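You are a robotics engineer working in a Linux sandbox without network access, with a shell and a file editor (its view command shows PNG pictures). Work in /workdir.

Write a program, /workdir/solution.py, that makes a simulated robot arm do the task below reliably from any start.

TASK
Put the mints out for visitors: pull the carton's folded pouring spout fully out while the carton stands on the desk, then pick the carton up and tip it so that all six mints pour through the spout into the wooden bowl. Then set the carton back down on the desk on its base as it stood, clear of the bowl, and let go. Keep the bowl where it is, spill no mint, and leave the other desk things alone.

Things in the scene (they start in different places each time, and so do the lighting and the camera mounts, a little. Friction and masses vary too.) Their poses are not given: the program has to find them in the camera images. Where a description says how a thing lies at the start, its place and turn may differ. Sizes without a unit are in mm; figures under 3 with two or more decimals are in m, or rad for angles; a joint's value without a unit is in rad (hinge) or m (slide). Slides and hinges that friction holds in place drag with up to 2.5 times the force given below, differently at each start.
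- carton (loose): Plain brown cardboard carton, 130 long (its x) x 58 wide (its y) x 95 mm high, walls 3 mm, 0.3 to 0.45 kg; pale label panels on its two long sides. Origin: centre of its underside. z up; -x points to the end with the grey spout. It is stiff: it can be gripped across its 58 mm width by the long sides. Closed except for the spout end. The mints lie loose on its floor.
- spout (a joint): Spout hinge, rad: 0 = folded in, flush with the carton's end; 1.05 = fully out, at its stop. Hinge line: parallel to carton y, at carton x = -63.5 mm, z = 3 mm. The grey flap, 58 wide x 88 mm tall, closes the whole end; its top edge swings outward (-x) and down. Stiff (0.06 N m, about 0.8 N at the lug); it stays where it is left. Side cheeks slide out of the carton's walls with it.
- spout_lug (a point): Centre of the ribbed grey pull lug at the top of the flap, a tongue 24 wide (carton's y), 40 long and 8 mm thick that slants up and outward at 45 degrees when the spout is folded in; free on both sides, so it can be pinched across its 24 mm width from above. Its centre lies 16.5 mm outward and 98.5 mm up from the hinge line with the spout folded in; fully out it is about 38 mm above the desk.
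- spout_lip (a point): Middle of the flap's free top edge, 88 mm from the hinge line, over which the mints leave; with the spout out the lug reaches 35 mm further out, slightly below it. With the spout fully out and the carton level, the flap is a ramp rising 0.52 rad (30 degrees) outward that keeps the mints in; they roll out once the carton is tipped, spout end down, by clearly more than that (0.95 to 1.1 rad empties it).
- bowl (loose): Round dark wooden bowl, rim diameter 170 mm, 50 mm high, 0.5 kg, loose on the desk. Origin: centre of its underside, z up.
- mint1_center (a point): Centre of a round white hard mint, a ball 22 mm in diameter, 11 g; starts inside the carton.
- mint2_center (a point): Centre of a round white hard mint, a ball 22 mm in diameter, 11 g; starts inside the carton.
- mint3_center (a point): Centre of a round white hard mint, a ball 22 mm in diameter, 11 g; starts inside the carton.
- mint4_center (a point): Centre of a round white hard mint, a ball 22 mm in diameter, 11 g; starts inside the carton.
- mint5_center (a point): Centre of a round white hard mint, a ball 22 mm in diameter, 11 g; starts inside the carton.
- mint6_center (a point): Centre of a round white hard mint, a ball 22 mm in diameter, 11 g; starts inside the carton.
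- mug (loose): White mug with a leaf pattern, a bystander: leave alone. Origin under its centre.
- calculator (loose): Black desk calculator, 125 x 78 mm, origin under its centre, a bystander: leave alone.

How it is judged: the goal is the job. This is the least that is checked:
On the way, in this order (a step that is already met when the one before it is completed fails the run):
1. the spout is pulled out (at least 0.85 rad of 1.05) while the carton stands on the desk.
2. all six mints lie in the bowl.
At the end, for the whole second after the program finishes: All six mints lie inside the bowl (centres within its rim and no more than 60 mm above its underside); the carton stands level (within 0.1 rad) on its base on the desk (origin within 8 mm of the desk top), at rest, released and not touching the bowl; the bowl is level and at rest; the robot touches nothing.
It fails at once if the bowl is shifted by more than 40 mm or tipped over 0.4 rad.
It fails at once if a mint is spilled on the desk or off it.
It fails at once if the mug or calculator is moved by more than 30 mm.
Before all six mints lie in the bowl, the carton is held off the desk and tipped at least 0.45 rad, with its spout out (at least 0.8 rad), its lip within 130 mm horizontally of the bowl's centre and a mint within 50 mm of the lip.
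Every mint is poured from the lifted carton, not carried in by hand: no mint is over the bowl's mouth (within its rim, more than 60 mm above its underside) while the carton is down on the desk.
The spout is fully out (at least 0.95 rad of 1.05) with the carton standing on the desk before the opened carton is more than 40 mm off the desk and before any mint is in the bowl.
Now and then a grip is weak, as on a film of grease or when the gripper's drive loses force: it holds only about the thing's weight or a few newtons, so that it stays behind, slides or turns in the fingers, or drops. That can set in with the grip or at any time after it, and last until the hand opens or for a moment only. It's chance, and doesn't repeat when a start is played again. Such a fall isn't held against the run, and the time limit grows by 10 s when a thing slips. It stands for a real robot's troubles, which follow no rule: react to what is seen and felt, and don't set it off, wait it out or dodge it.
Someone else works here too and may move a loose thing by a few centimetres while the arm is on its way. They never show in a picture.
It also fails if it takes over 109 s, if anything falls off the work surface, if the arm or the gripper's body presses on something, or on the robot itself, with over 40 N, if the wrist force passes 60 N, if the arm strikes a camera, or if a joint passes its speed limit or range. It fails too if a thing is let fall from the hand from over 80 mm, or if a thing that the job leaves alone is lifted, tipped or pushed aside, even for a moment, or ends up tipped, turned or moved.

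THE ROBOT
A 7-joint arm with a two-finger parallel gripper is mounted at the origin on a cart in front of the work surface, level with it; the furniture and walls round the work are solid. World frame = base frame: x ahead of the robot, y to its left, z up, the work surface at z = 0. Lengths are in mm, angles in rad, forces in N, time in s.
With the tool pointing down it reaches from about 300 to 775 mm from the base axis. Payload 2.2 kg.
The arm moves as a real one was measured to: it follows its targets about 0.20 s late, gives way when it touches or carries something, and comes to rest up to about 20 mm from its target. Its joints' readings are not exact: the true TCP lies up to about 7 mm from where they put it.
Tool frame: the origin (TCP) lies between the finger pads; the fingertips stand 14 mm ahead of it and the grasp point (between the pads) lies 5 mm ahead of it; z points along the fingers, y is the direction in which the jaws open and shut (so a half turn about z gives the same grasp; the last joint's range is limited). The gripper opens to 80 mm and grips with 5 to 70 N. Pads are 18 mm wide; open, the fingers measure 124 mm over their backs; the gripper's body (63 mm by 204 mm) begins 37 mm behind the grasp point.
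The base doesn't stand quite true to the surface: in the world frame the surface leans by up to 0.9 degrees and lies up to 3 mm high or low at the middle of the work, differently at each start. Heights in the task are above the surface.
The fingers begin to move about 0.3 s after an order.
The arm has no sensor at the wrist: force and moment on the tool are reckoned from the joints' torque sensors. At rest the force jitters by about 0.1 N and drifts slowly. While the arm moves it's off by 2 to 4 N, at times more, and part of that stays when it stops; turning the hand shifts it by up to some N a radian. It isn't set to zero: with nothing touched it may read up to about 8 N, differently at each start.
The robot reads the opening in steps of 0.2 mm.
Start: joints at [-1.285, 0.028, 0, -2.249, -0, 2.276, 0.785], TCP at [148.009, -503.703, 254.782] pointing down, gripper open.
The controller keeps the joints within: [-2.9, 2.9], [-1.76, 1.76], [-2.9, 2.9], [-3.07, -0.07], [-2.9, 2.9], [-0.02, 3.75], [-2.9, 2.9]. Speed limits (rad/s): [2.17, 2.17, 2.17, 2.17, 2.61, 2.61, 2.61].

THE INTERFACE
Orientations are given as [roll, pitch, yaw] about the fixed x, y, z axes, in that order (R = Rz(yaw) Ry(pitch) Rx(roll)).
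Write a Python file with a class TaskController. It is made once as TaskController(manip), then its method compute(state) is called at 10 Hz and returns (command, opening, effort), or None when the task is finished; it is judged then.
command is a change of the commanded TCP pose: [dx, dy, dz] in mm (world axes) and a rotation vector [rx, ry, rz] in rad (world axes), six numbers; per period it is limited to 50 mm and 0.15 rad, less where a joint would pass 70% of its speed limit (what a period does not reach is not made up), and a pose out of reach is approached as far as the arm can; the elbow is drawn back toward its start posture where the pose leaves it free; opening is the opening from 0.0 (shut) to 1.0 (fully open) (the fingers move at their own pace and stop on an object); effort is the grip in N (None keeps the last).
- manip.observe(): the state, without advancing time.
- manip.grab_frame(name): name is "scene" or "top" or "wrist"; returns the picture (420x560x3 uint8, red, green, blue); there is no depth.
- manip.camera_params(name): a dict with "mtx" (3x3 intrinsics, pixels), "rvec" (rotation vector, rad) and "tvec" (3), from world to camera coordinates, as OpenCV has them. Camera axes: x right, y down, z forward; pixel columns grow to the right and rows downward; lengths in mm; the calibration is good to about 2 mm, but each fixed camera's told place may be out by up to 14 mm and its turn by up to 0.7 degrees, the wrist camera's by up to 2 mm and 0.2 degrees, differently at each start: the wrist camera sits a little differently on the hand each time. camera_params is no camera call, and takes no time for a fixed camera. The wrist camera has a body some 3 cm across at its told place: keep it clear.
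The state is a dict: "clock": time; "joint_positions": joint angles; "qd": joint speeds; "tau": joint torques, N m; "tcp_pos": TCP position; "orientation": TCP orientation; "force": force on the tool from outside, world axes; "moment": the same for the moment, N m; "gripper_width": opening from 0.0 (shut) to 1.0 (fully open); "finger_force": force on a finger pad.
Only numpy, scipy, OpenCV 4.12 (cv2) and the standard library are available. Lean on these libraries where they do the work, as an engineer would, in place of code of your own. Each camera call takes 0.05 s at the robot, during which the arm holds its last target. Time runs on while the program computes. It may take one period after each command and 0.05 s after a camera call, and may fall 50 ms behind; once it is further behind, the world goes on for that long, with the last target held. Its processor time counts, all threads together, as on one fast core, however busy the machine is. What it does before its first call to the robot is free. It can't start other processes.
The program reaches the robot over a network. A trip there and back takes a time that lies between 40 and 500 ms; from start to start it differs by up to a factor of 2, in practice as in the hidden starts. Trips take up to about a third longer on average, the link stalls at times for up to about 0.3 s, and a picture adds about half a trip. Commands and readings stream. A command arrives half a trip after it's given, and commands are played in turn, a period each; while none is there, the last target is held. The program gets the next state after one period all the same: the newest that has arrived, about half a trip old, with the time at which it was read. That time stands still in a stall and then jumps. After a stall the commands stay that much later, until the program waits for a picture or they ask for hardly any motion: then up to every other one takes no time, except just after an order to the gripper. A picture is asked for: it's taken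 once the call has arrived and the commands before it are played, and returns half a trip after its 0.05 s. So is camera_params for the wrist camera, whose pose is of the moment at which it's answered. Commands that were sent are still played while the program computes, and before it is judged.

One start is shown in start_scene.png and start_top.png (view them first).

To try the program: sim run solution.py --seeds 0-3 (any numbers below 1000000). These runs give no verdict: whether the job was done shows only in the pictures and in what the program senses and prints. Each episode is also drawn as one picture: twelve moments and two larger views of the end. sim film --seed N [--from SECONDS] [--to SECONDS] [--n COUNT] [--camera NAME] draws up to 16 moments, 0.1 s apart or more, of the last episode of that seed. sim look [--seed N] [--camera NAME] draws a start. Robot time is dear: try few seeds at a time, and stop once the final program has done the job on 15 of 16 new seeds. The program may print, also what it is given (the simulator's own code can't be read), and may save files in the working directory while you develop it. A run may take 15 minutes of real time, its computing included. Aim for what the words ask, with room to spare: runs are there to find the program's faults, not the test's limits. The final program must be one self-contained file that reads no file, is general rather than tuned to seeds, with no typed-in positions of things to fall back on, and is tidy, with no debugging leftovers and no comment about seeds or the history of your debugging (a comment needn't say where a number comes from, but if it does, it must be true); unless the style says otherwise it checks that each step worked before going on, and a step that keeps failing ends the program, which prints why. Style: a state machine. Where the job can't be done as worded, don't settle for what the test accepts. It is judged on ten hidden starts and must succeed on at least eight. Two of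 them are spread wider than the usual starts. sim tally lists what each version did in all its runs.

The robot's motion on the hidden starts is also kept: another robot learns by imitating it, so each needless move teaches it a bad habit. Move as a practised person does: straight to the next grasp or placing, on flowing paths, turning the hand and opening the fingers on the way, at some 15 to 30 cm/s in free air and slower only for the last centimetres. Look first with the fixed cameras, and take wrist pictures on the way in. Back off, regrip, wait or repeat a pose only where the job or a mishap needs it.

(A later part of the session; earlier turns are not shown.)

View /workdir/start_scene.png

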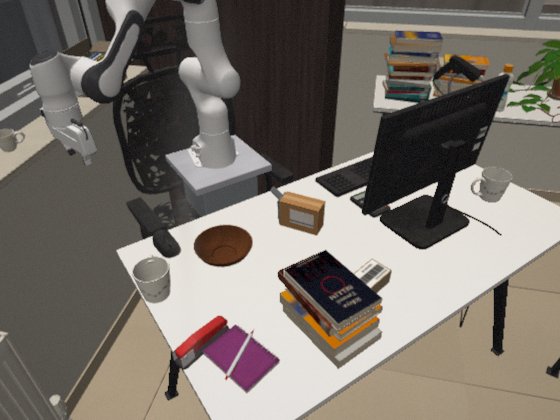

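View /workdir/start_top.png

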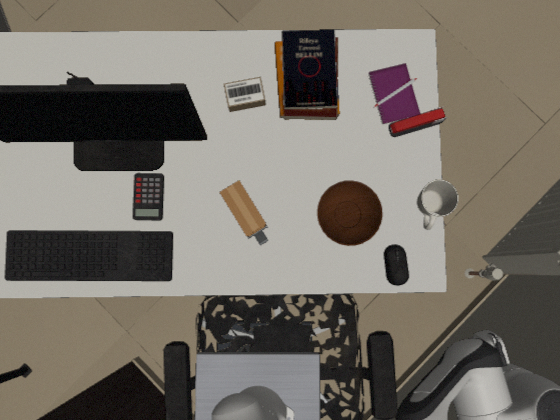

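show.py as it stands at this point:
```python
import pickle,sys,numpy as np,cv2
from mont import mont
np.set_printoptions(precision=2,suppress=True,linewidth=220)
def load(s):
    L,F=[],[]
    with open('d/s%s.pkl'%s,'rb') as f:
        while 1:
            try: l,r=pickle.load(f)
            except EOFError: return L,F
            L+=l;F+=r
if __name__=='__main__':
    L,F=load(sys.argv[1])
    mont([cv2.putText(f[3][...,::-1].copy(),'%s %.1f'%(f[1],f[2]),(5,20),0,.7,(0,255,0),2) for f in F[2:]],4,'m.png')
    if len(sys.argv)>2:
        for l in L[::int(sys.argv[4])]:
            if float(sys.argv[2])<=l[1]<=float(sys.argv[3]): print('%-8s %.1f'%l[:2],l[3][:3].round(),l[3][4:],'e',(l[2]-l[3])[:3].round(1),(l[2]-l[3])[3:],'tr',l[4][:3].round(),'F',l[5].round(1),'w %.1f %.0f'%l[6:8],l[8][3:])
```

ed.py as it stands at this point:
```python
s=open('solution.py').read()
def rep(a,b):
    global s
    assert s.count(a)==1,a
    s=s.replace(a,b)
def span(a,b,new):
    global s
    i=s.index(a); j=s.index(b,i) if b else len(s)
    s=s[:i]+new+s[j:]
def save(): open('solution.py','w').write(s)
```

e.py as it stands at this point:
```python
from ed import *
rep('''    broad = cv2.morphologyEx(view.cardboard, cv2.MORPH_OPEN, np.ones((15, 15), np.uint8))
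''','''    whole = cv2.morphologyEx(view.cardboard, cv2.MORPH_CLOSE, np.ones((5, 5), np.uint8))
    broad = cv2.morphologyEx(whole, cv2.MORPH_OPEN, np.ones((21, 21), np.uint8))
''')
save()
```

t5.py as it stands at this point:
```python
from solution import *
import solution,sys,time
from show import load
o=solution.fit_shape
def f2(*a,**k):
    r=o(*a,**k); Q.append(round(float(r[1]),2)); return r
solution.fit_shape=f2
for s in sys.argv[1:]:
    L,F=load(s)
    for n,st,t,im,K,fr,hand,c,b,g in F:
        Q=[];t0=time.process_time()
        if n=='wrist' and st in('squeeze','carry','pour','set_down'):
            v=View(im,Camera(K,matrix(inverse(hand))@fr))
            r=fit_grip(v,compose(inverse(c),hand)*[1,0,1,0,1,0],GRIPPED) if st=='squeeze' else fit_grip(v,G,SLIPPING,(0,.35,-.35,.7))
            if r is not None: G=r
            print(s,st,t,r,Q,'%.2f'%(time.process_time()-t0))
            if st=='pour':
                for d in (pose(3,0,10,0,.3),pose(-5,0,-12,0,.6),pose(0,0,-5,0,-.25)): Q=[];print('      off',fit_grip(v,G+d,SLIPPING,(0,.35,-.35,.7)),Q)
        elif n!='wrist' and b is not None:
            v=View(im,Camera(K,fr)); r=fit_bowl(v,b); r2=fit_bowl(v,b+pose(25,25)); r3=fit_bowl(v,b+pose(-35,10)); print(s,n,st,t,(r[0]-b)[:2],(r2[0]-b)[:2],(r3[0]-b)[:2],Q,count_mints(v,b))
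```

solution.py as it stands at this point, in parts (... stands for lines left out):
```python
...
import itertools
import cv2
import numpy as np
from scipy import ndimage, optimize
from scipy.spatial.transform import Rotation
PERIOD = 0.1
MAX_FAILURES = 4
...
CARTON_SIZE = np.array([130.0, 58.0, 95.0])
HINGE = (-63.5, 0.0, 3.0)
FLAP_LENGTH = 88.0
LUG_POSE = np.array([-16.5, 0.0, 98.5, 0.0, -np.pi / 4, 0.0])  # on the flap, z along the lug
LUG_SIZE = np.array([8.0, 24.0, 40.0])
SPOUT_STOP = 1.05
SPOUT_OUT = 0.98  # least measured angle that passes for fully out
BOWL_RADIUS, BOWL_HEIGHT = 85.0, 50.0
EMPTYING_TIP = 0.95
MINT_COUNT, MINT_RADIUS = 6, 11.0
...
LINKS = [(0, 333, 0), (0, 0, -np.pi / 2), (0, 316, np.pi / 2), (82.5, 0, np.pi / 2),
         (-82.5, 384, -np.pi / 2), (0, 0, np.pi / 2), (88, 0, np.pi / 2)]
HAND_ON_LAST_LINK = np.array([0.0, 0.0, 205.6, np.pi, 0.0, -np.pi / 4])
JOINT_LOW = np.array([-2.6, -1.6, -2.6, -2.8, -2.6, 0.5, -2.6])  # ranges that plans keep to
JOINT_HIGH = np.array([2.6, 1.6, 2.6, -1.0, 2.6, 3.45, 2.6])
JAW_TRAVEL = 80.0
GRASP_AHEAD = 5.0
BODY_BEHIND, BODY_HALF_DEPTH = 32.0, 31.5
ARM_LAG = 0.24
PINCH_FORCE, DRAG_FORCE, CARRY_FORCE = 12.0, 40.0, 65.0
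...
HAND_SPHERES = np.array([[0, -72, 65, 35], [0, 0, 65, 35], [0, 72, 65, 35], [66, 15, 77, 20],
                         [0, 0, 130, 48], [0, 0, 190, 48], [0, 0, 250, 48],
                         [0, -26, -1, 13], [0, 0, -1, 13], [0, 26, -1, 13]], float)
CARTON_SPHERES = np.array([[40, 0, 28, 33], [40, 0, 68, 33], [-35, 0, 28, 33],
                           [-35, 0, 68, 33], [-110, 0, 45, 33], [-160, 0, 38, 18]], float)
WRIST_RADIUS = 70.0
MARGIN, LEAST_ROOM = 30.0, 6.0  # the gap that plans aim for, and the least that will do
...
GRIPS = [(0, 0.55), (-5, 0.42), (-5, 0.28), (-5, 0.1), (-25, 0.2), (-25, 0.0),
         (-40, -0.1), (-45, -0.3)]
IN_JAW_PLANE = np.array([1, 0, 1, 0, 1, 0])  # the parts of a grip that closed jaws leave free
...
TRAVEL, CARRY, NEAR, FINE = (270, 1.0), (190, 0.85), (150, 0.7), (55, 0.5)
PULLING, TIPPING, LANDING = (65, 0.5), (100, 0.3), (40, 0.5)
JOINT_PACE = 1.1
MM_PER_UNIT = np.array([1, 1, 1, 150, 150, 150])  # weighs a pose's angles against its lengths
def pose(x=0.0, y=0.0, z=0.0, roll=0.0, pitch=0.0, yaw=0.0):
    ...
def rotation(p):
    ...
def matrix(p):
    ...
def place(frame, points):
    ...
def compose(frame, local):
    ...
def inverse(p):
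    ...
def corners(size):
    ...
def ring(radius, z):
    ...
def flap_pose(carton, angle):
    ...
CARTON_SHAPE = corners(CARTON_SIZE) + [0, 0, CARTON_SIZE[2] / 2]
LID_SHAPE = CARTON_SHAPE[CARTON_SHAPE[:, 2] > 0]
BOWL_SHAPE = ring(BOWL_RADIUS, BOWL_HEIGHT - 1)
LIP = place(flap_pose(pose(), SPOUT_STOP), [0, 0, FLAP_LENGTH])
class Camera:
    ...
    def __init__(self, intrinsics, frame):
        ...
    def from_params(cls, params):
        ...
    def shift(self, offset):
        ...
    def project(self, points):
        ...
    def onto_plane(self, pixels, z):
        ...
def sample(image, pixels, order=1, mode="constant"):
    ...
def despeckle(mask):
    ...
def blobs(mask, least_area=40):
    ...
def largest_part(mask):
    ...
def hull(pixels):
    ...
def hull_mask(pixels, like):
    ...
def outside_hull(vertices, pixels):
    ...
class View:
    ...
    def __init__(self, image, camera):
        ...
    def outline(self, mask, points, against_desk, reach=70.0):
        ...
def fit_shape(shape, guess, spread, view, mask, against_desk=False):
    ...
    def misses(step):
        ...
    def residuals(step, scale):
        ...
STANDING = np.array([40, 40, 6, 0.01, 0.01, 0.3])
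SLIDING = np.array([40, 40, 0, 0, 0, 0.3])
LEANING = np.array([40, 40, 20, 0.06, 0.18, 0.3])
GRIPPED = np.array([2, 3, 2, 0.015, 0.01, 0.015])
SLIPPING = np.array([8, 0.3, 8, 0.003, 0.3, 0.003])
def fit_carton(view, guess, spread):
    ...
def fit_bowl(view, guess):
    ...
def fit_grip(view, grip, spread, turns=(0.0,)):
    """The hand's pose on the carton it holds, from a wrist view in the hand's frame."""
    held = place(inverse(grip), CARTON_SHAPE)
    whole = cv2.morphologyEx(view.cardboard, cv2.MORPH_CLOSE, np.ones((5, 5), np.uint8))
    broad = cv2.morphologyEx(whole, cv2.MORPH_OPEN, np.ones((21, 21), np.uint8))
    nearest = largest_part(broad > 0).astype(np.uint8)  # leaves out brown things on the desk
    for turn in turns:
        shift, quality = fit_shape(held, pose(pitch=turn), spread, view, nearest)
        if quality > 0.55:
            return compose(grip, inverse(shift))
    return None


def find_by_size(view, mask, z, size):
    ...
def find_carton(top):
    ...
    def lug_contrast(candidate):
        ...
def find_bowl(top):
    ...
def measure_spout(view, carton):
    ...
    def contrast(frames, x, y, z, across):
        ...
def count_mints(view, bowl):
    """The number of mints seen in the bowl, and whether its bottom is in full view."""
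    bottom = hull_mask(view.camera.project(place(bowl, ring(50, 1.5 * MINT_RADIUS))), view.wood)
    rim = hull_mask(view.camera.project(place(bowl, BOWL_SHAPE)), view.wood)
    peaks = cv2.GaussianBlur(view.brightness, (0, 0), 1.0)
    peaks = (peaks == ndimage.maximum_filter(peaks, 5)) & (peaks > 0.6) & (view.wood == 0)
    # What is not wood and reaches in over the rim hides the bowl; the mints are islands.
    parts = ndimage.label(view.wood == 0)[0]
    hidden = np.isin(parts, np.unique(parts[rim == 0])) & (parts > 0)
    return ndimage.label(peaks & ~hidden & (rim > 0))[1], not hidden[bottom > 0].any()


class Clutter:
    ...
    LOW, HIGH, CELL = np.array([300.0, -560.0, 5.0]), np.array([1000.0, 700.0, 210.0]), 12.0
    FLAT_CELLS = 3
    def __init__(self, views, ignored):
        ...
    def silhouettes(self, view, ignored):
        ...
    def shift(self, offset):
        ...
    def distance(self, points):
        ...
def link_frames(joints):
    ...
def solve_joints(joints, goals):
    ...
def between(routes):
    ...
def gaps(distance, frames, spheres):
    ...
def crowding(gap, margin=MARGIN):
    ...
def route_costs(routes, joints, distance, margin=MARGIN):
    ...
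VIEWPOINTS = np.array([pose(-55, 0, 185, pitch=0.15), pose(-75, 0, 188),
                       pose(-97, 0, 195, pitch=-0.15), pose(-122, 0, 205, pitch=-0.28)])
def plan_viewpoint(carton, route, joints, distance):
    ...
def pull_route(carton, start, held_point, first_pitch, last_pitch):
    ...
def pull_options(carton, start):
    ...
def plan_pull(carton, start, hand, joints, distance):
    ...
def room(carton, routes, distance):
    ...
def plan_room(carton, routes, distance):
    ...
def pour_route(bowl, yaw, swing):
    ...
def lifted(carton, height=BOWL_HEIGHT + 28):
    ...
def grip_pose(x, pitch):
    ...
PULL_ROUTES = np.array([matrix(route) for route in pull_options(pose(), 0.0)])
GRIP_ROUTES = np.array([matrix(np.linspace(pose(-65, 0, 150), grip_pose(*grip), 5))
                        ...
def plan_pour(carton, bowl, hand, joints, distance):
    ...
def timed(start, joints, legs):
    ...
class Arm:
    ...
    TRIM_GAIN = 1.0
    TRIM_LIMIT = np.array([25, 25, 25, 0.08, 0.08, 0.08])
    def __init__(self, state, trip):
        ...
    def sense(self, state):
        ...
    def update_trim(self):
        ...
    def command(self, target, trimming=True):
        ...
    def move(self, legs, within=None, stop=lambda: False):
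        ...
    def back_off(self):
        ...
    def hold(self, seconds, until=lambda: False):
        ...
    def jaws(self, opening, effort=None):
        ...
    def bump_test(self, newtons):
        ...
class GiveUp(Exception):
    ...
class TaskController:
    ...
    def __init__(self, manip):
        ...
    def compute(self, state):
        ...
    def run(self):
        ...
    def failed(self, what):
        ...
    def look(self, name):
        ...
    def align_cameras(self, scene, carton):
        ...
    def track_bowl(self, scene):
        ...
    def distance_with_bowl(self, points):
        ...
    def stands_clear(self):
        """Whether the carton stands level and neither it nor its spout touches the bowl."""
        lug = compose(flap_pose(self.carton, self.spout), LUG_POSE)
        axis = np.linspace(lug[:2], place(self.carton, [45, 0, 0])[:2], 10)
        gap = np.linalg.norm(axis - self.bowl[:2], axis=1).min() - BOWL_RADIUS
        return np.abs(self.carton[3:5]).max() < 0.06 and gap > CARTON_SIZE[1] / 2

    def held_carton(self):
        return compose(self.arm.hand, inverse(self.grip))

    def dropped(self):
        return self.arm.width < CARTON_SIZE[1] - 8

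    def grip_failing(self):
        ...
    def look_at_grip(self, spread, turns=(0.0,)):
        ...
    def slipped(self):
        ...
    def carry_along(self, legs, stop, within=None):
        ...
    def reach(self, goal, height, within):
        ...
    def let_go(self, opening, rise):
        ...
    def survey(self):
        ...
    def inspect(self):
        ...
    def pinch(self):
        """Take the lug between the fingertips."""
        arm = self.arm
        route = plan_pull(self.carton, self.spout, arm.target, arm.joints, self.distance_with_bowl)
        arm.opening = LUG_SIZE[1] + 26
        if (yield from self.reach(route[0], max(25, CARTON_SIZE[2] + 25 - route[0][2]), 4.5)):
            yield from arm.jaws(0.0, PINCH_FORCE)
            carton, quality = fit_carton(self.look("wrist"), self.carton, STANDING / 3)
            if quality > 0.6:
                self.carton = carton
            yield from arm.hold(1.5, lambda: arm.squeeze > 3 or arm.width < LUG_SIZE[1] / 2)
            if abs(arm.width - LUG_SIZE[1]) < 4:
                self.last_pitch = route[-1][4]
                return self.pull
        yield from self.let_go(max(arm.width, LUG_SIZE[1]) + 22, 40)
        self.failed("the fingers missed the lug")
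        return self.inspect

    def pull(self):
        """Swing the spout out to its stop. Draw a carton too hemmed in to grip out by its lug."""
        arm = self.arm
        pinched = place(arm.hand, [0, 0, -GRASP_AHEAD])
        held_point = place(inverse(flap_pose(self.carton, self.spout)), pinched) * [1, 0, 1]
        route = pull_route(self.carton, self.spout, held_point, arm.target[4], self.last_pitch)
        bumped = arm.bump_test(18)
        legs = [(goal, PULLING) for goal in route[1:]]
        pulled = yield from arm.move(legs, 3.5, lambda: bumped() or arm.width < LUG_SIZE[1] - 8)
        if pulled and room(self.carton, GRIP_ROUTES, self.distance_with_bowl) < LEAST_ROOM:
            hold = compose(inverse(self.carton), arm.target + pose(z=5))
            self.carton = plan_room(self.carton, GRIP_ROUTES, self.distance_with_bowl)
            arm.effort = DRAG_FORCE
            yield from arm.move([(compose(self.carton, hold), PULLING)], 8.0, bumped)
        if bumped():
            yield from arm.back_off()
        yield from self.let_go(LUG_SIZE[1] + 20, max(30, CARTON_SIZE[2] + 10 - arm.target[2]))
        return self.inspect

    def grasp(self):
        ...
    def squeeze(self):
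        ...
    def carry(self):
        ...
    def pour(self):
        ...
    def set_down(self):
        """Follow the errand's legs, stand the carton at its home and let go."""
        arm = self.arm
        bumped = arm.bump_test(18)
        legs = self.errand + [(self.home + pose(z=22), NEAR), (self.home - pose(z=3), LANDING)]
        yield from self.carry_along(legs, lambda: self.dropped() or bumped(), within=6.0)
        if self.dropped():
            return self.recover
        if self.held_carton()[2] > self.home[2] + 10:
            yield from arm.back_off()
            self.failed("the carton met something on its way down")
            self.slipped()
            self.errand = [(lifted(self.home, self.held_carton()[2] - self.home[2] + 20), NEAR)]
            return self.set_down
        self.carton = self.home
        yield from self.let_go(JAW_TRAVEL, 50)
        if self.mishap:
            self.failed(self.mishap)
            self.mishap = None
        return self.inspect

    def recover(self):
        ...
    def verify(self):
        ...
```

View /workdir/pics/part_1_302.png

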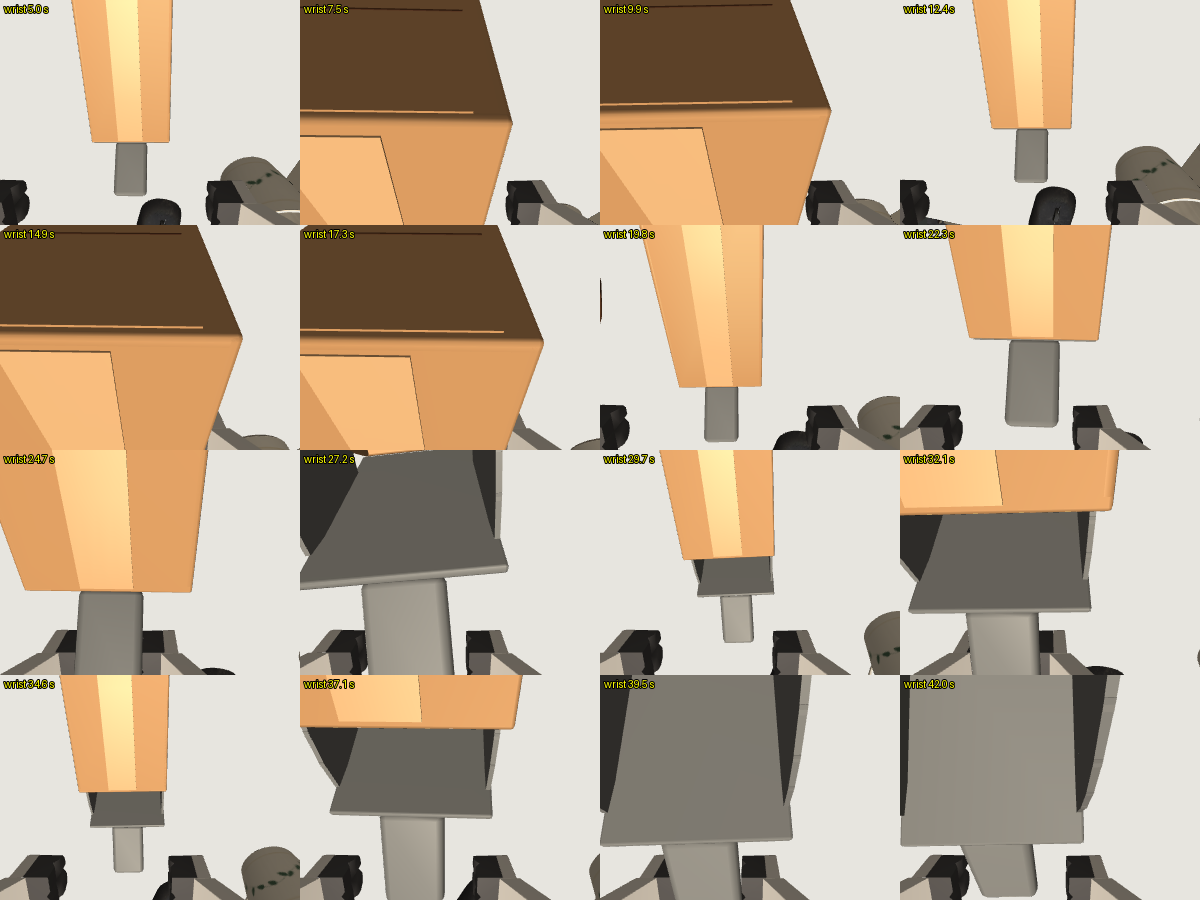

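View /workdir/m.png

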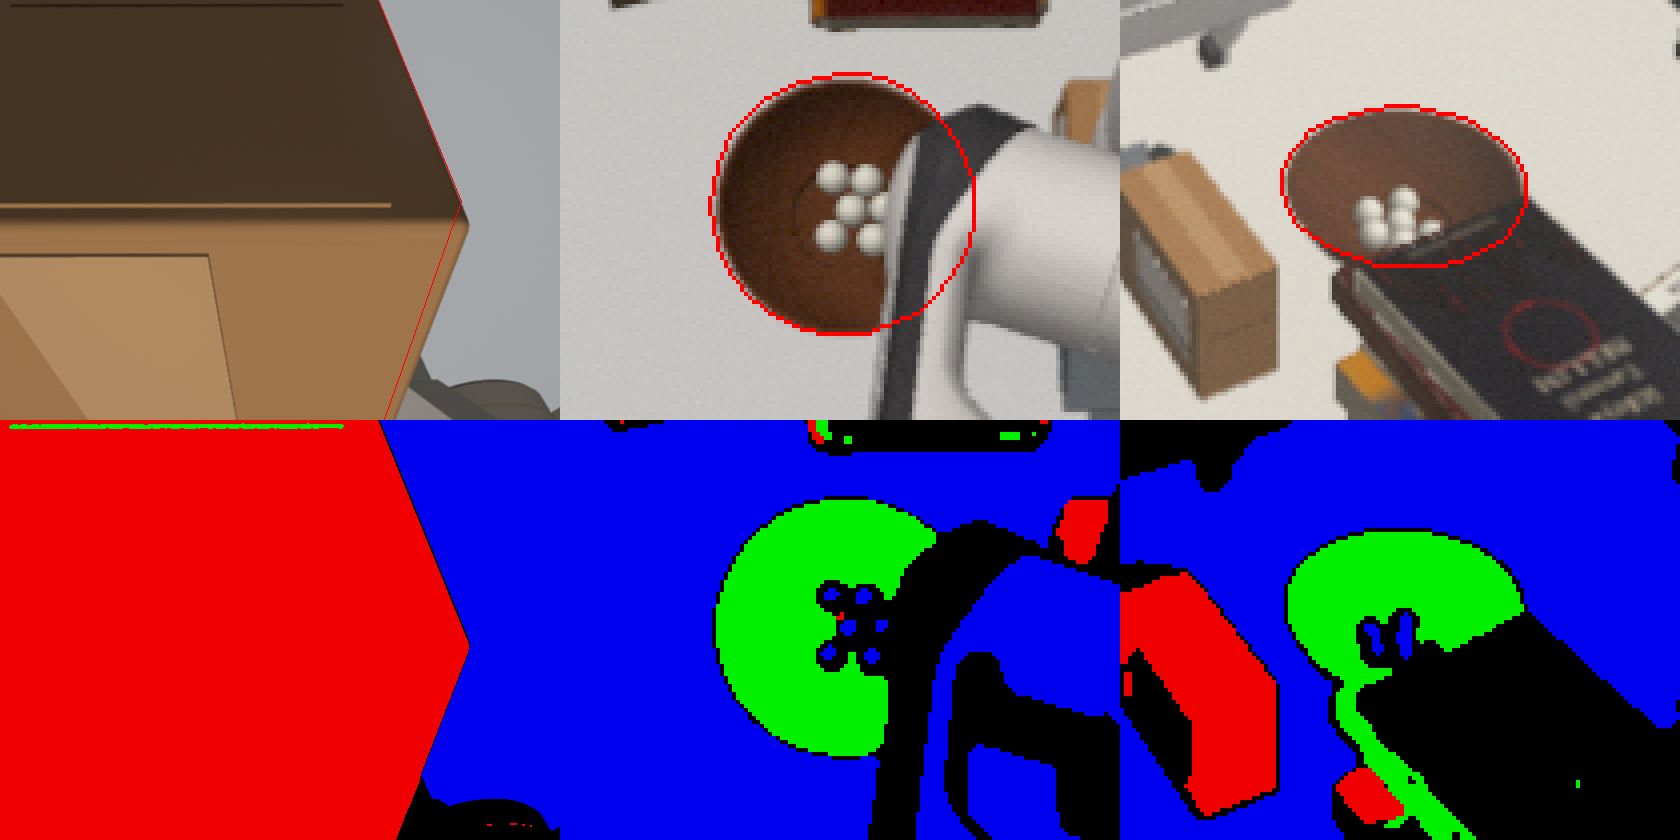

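```bash
cd /workdir && cat > t13.py <<'EOF'
from solution import *
import glob,re
from show import load
np.set_printoptions(precision=1,suppress=True,linewidth=200)
def count2(view,bowl):
    rim = hull_mask(view.camera.project(place(bowl, BOWL_SHAPE)), view.wood)
    peaks = cv2.GaussianBlur(view.brightness, (0, 0), 1.0)
    peaks = (peaks == ndimage.maximum_filter(peaks, 5)) & (peaks > 0.6) & (view.wood == 0)
    parts = ndimage.label(view.wood == 0)[0]
    hidden = np.isin(parts, np.unique(parts[rim == 0])) & (parts > 0)
    broad=cv2.morphologyEx(hidden.astype(np.uint8),cv2.MORPH_OPEN,cv2.getStructuringElement(cv2.MORPH_ELLIPSE,(35,35)))>0
    bottom = hull_mask(view.camera.project(place(bowl, ring(50, 1.5 * MINT_RADIUS))), view.wood)
    return ndimage.label(peaks & ~broad & (rim > 0))[1],ndimage.label(peaks & ~broad & (bottom > 0))[1]
for f in sorted(glob.glob('d/s*.pkl')):
    s=re.findall(r's(\d+)\.pkl',f)
    if not s: continue
    try: L,F=load(s[0])
    except Exception as e: continue
    out=[]
    P=[l for l in L if l[0]=='pull']; d=np.array([l[5]-P[0][5] for l in P]); i=np.linalg.norm(d,axis=1).argmax()
    for x in F:
        if len(x)!=10: break
        n,st,t,im,K,fr,hand,c,b,g=x
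        if n=='wrist' and st in('squeeze','grasp','carry','pour','set_down') and g is not None:
            v=View(im,Camera(K,matrix(inverse(hand))@fr)); held=place(inverse(g),CARTON_SHAPE)
            sp=GRIPPED if st in('squeeze','grasp') else SLIPPING
            whole = cv2.morphologyEx(v.cardboard, cv2.MORPH_CLOSE, np.ones((5, 5), np.uint8))
            A=largest_part(whole>0).astype(np.uint8)
            B=largest_part(cv2.morphologyEx(ndimage.binary_fill_holes(whole).astype(np.uint8), cv2.MORPH_OPEN, np.ones((21, 21), np.uint8))>0).astype(np.uint8)
            out.append('%.2f/%.2f'%(fit_shape(held,pose(),sp,v,A)[1],fit_shape(held,pose(),sp,v,B)[1]))
        if st=='verify' and n!='wrist':
            v=View(im,Camera(K,fr)); out.append('%s %s>%s'%(n,count_mints(v,b),count2(v,b)))
        if st in('carry','squeeze') and n=='scene':
            v=View(im,Camera(K,fr)); out.append('e%s'%(count2(v,b),))
    print(s[0],'pull',d[i],i,' '.join(out))
    print('    pinch',[(round(l[6],1),round(l[7],1)) for l in L if l[0]=='pinch' and l[7]>0.2][:5])
EOF
python3 t13.py
```

```text
0 pull [-6.6 -2.2 12.6] 11 e(0, 0) 1.00/0.99 0.99/0.99 0.00/0.00 0.99/0.99 e(6, 6) 1.00/1.00 0.98/0.98 top (6, True)>(6, 6)
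    pinch [(25.4, 0.4)]
1 pull [-4.8  2.1 12.1] 10 e(0, 0) 1.00/0.99 1.00/0.99 top (6, True)>(6, 6)
    pinch []
100 pull [-2.9 -2.2  8.5] 10 1.00/1.00 0.99/0.98 e(0, 0) 0.99/0.99 0.78/0.92 top (6, True)>(6, 6)
    pinch []
101 pull [-2.2  2.2  8.8] 9 1.00/0.98 e(0, 0) 1.00/0.99 1.00/1.00 top (6, True)>(6, 6)
    pinch []
102 pull [-1.6 -2.4  7.6] 10 1.00/1.00 1.00/1.00 e(0, 0) 1.00/1.00 1.00/1.00 top (6, True)>(6, 6)
    pinch []
103 pull [-1.7  1.1  7.9] 9 1.00/0.97 1.00/0.97 e(0, 0) 1.00/0.98 1.00/1.00 top (6, True)>(6, 6)
    pinch [(27.0, 0.3)]
104 pull [-1.4 -2.   9.8] 13 1.00/0.99 e(0, 0) 1.00/0.98 1.00/1.00 top (6, True)>(6, 6)
    pinch []
14 pull [-1.9  2.7 11.2] 9 1.00/0.99 e(0, 0) 1.00/1.00 0.92/0.93 top (6, True)>(6, 6)
    pinch []
2 pull [-2.2  3.6 11.3] 10 e(0, 0) 1.00/0.98 1.00/0.99 top (6, True)>(6, 6)
    pinch [(27.0, 0.2)]
21 pull [-0.9 -0.3  9.1] 9 e(0, 0) 0.99/0.99 e(0, 0) 0.98/0.97 1.00/1.00 top (6, True)>(6, 6)
    pinch []
211 pull [-2.   3.2 12.6] 14 e(0, 0) 1.00/0.98 e(0, 0) 1.00/0.99 e(0, 0) 1.00/1.00 1.00/0.99 top (6, True)>(6, 6)
    pinch []
28 pull [-2.5 -5.1  8.3] 12 1.00/1.00 e(0, 0) 1.00/1.00 1.00/1.00 top (6, True)>(6, 6)
    pinch [(26.1, 0.4)]
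3 pull [-1.3  2.   9. ] 9 e(0, 0) 1.00/1.00 1.00/0.99 top (6, True)>(6, 6) scene (6, False)>(6, 6)
    pinch [(27.8, 0.3)]
301 pull [-3.7  4.6  9.8] 12 e(0, 0) 1.00/0.99 e(0, 0) 1.00/1.00 e(0, 0) 1.00/1.00 1.00/0.99 top (0, False)>(5, 5) scene (0, False)>(5, 5)
    pinch []
302 pull [-1.7  5.   8.6] 12 e(0, 0) 1.00/0.99 e(0, 0) 1.00/1.00 e(0, 0) 1.00/1.00 1.00/1.00 top (6, False)>(6, 6)
    pinch []
35 pull [-6.3  2.   8.7] 11 1.00/0.99 1.00/1.00 e(0, 0) 1.00/1.00 1.00/0.99 top (6, True)>(6, 6)
    pinch []
37 pull [-0.6  2.4  8.2] 11 1.00/0.98 e(1, 0) 1.00/0.99 1.00/1.00 top (6, True)>(6, 6)
    pinch []
4 pull [-3.9 -2.4 13.6] 11 e(0, 0) 0.97/0.98 0.00/0.00 e(0, 0) 0.96/0.94 e(0, 0) 0.99/0.99 0.99/0.99 top (6, True)>(6, 6)
    pinch [(28.7, 0.2)]
5 pull [-5.1 -1.1  6.2] 14 e(0, 0) 1.00/0.99 e(0, 0) 1.00/1.00 1.00/0.99 top (6, True)>(6, 6)
    pinch [(28.7, 0.4)]
6 pull [-1.9 -0.7 12.3] 11 e(0, 0) 1.00/1.00 e(0, 0) 1.00/1.00 1.00/1.00 top (6, True)>(6, 6)
    pinch [(50.0, 1.2), (50.0, 1.3), (50.0, 1.5), (50.0, 1.4), (50.0, 1.4)]
61 pull [-2.1  2.8  7.3] 12 0.90/0.87 e(0, 0) 0.91/0.87 1.00/1.00 top (6, True)>(6, 6)
    pinch []
63 pull [-2.5 -2.3  9.8] 11 1.00/1.00 e(0, 0) 1.00/1.00 0.98/0.98 top (6, True)>(6, 6)
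    pinch []
82 pull [-2.3  2.7 12.5] 13 1.00/0.99 1.00/0.99 e(0, 0) 1.00/0.98 1.00/1.00 top (6, True)>(6, 6)
    pinch []
```

```bash
cd /workdir && cat > e.py <<'EOF'
from ed import *
rep('''    broad = cv2.morphologyEx(whole, cv2.MORPH_OPEN, np.ones((21, 21), np.uint8))
    nearest = largest_part(broad > 0)''','''    nearest = largest_part(whole > 0)''')
rep('''        bumped = arm.bump_test(18)
        legs = [(goal, PULLING)''','''        bumped = arm.bump_test(24)
        legs = [(goal, PULLING)''')
rep('''            yield from arm.hold(1.5, lambda: arm.squeeze > 3 or arm.width < LUG_SIZE[1] / 2)
            if abs(arm.width - LUG_SIZE[1]) < 4:
''','''            yield from arm.hold(1.5, lambda: self.holds_lug() or arm.width < LUG_SIZE[1] / 2)
            if self.holds_lug():
''')
rep('''    def held_carton(self):
''','''    def holds_lug(self):
        return abs(self.arm.width - LUG_SIZE[1]) < 4 and self.arm.squeeze > 3

    def held_carton(self):
''')
rep('''    # What is not wood and reaches in over the rim hides the bowl; the mints are islands.
''','''    # What is not wood and reaches in over the rim may hide mints; where it is broad, it is no mint.
''')
rep('''    return ndimage.label(peaks & ~hidden & (rim > 0))[1], not hidden[bottom > 0].any()
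''','''    disc = cv2.getStructuringElement(cv2.MORPH_ELLIPSE, (35, 35))
    broad = cv2.morphologyEx(hidden.astype(np.uint8), cv2.MORPH_OPEN, disc)
    return ndimage.label(peaks & (broad == 0) & (bottom > 0))[1], not hidden[bottom > 0].any()
''')
save()
EOF
python3 e.py; awk 'length>100' solution.py; python3 -m pyflakes solution.py; python3 t5.py 6 302 301 100 | grep -v -e off; md5sum solution.py; sim run solution.py --seeds 400-403 | grep -v -e drawn -e printed
```

```text
6 scene inspect 4.8417 [-0.03  0.02] [-0.11  0.08] [-0.12  0.09] [1.0, 1.0, 1.0] (0, True)
6 scene squeeze 23.425 [0.02 0.05] [0.04 0.05] [0.02 0.06] [1.0, 1.0, 1.0] (0, True)
6 squeeze 24.1833 [-1.46  0.65 68.67 -0.01  0.11 -0.  ] [1.0] 0.04
6 scene carry 27.5417 [ 0.6  -0.57] [ 0.6  -0.56] [ 0.59 -0.56] [0.99, 0.99, 0.99] (0, True)
6 carry 28.0 [-1.53  0.56 68.64 -0.01  0.11 -0.  ] [1.0] 0.03
6 pour 32.375 [-1.55  0.6  68.73 -0.01  0.11 -0.  ] [1.0] 0.03
6 top verify 40.8 [-0.07  0.05] [-0.07  0.05] [-0.07  0.05] [1.0, 1.0, 1.0] (6, True)
302 scene inspect 4.525 [ 0.08 -0.09] [ 0.09 -0.07] [-1.53 -3.28] [0.81, 0.8, 0.85] (0, True)
302 scene squeeze 7.5917 [-4.89 -5.61] [-4.88 -5.61] [-4.9  -5.61] [0.91, 0.91, 0.91] (0, True)
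302 squeeze 8.4417 [-1.19  0.67 78.59 -0.    0.44 -0.  ] [1.0] 0.03
302 scene squeeze 25.6083 [ 0.16 -0.04] [ 0.17 -0.07] [ 0.14 -0.05] [0.81, 0.81, 0.81] (0, True)
302 squeeze 26.4583 [-44.5    0.17  76.59  -0.    -0.31  -0.02] [1.0] 0.03
302 scene carry 29.7083 [-0.86  0.97] [-0.85  0.98] [-0.88  0.98] [0.76, 0.76, 0.76] (0, True)
302 carry 30.2917 [-44.49   0.17  76.73  -0.    -0.32  -0.02] [1.0] 0.03
302 pour 34.9667 [-44.5    0.17  76.61  -0.    -0.31  -0.02] [1.0] 0.03
302 top verify 43.5167 [-0.25 -2.72] [-0.25 -2.72] [-0.26 -2.72] [1.0, 1.0, 1.0] (6, False)
301 scene inspect 3.8333 [0.17 0.05] [0.17 0.05] [0.15 0.05] [1.0, 1.0, 1.0] (0, False)
301 scene squeeze 6.775 [0.02 0.07] [0.02 0.07] [0.01 0.07] [1.0, 1.0, 1.0] (0, False)
301 squeeze 7.6083 [ 1.22 -0.03 80.49 -0.01  0.43  0.  ] [1.0] 0.03
301 scene squeeze 24.1917 [-0.66 -0.62] [-0.63 -0.6 ] [-0.69 -0.63] [1.0, 1.0, 1.0] (0, False)
301 squeeze 24.925 [ 0.8  -0.37 75.36  0.01  0.27  0.  ] [1.0] 0.03
301 scene carry 28.075 [0. 0.] [-1.3  -1.21] [-35.  10.] [0.0, 0.63, 0.0] (0, False)
301 carry 28.5 [ 0.78 -0.28 75.38  0.01  0.27  0.  ] [1.0] 0.03
301 pour 32.8333 [ 0.86 -0.31 75.2   0.01  0.27  0.  ] [1.0] 0.03
301 top verify 40.4083 [-0.56 -1.53] [-0.56 -1.53] [-0.57 -1.53] [0.88, 0.88, 0.88] (5, False)
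301 scene verify 40.8333 [0. 0.] [ 0.23 -0.03] [-35.  10.] [0.0, 0.75, 0.0] (5, False)
100 scene inspect 4.8083 [-0.05  0.04] [-0.05  0.04] [-0.06  0.04] [1.0, 1.0, 1.0] (0, True)
100 scene grasp 7.9333 [-0.07  0.06] [-0.06  0.06] [-0.08  0.06] [1.0, 1.0, 1.0] (0, True)
100 scene grasp 24.5583 [-0.15  0.13] [-0.15  0.14] [-0.16  0.13] [1.0, 1.0, 1.0] (0, True)
100 scene carry 28.525 [ 0.1  -0.02] [ 0.1  -0.02] [ 0.09 -0.02] [1.0, 1.0, 1.0] (0, True)
100 carry 28.9167 [-2.5  -0.35 70.17  0.01  0.11 -0.  ] [0.97] 0.04
100 pour 33.2083 [-2.47 -0.35 70.21  0.01  0.11 -0.  ] [0.75] 0.04
100 top verify 41.6 [ 0.04 -0.09] [ 0.04 -0.09] [ 0.04 -0.09] [1.0, 1.0, 1.0] (6, True)
8084a313aa94595a86d9809c096cd3b5  solution.py
seed 400: ran (45.81 s, 0.41 s of it while the program computed)
  peaks (forces smoothed over 0.04 s; joint_speed as a share of its limit): {'wrist_N': 10.83, 'joint_speed': 0.5}
    4.6 s: there is no room to pull the spout.
    26.9 s: the fingers have no firm hold of the carton.
    Done: all the mints are in the bowl and the carton is back.
seed 401: ran (33.34 s, 0.35 s of it while the program computed)
  peaks (forces smoothed over 0.04 s; joint_speed as a share of its limit): {'wrist_N': 12.13, 'joint_speed': 0.45}
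    Done: all the mints are in the bowl and the carton is back.
seed 402: ran (35.13 s, 0.37 s of it while the program computed)
  peaks (forces smoothed over 0.04 s; joint_speed as a share of its limit): {'wrist_N': 10.26, 'joint_speed': 0.42}
    17.7 s: the fingers have no firm hold of the carton.
    Done: all the mints are in the bowl and the carton is back.
seed 403: ran (34.61 s, 0.38 s of it while the program computed)
  peaks (forces smoothed over 0.04 s; joint_speed as a share of its limit): {'wrist_N': 8.74, 'joint_speed': 0.44}
    Done: all the mints are in the bowl and the carton is back.
4 run
```

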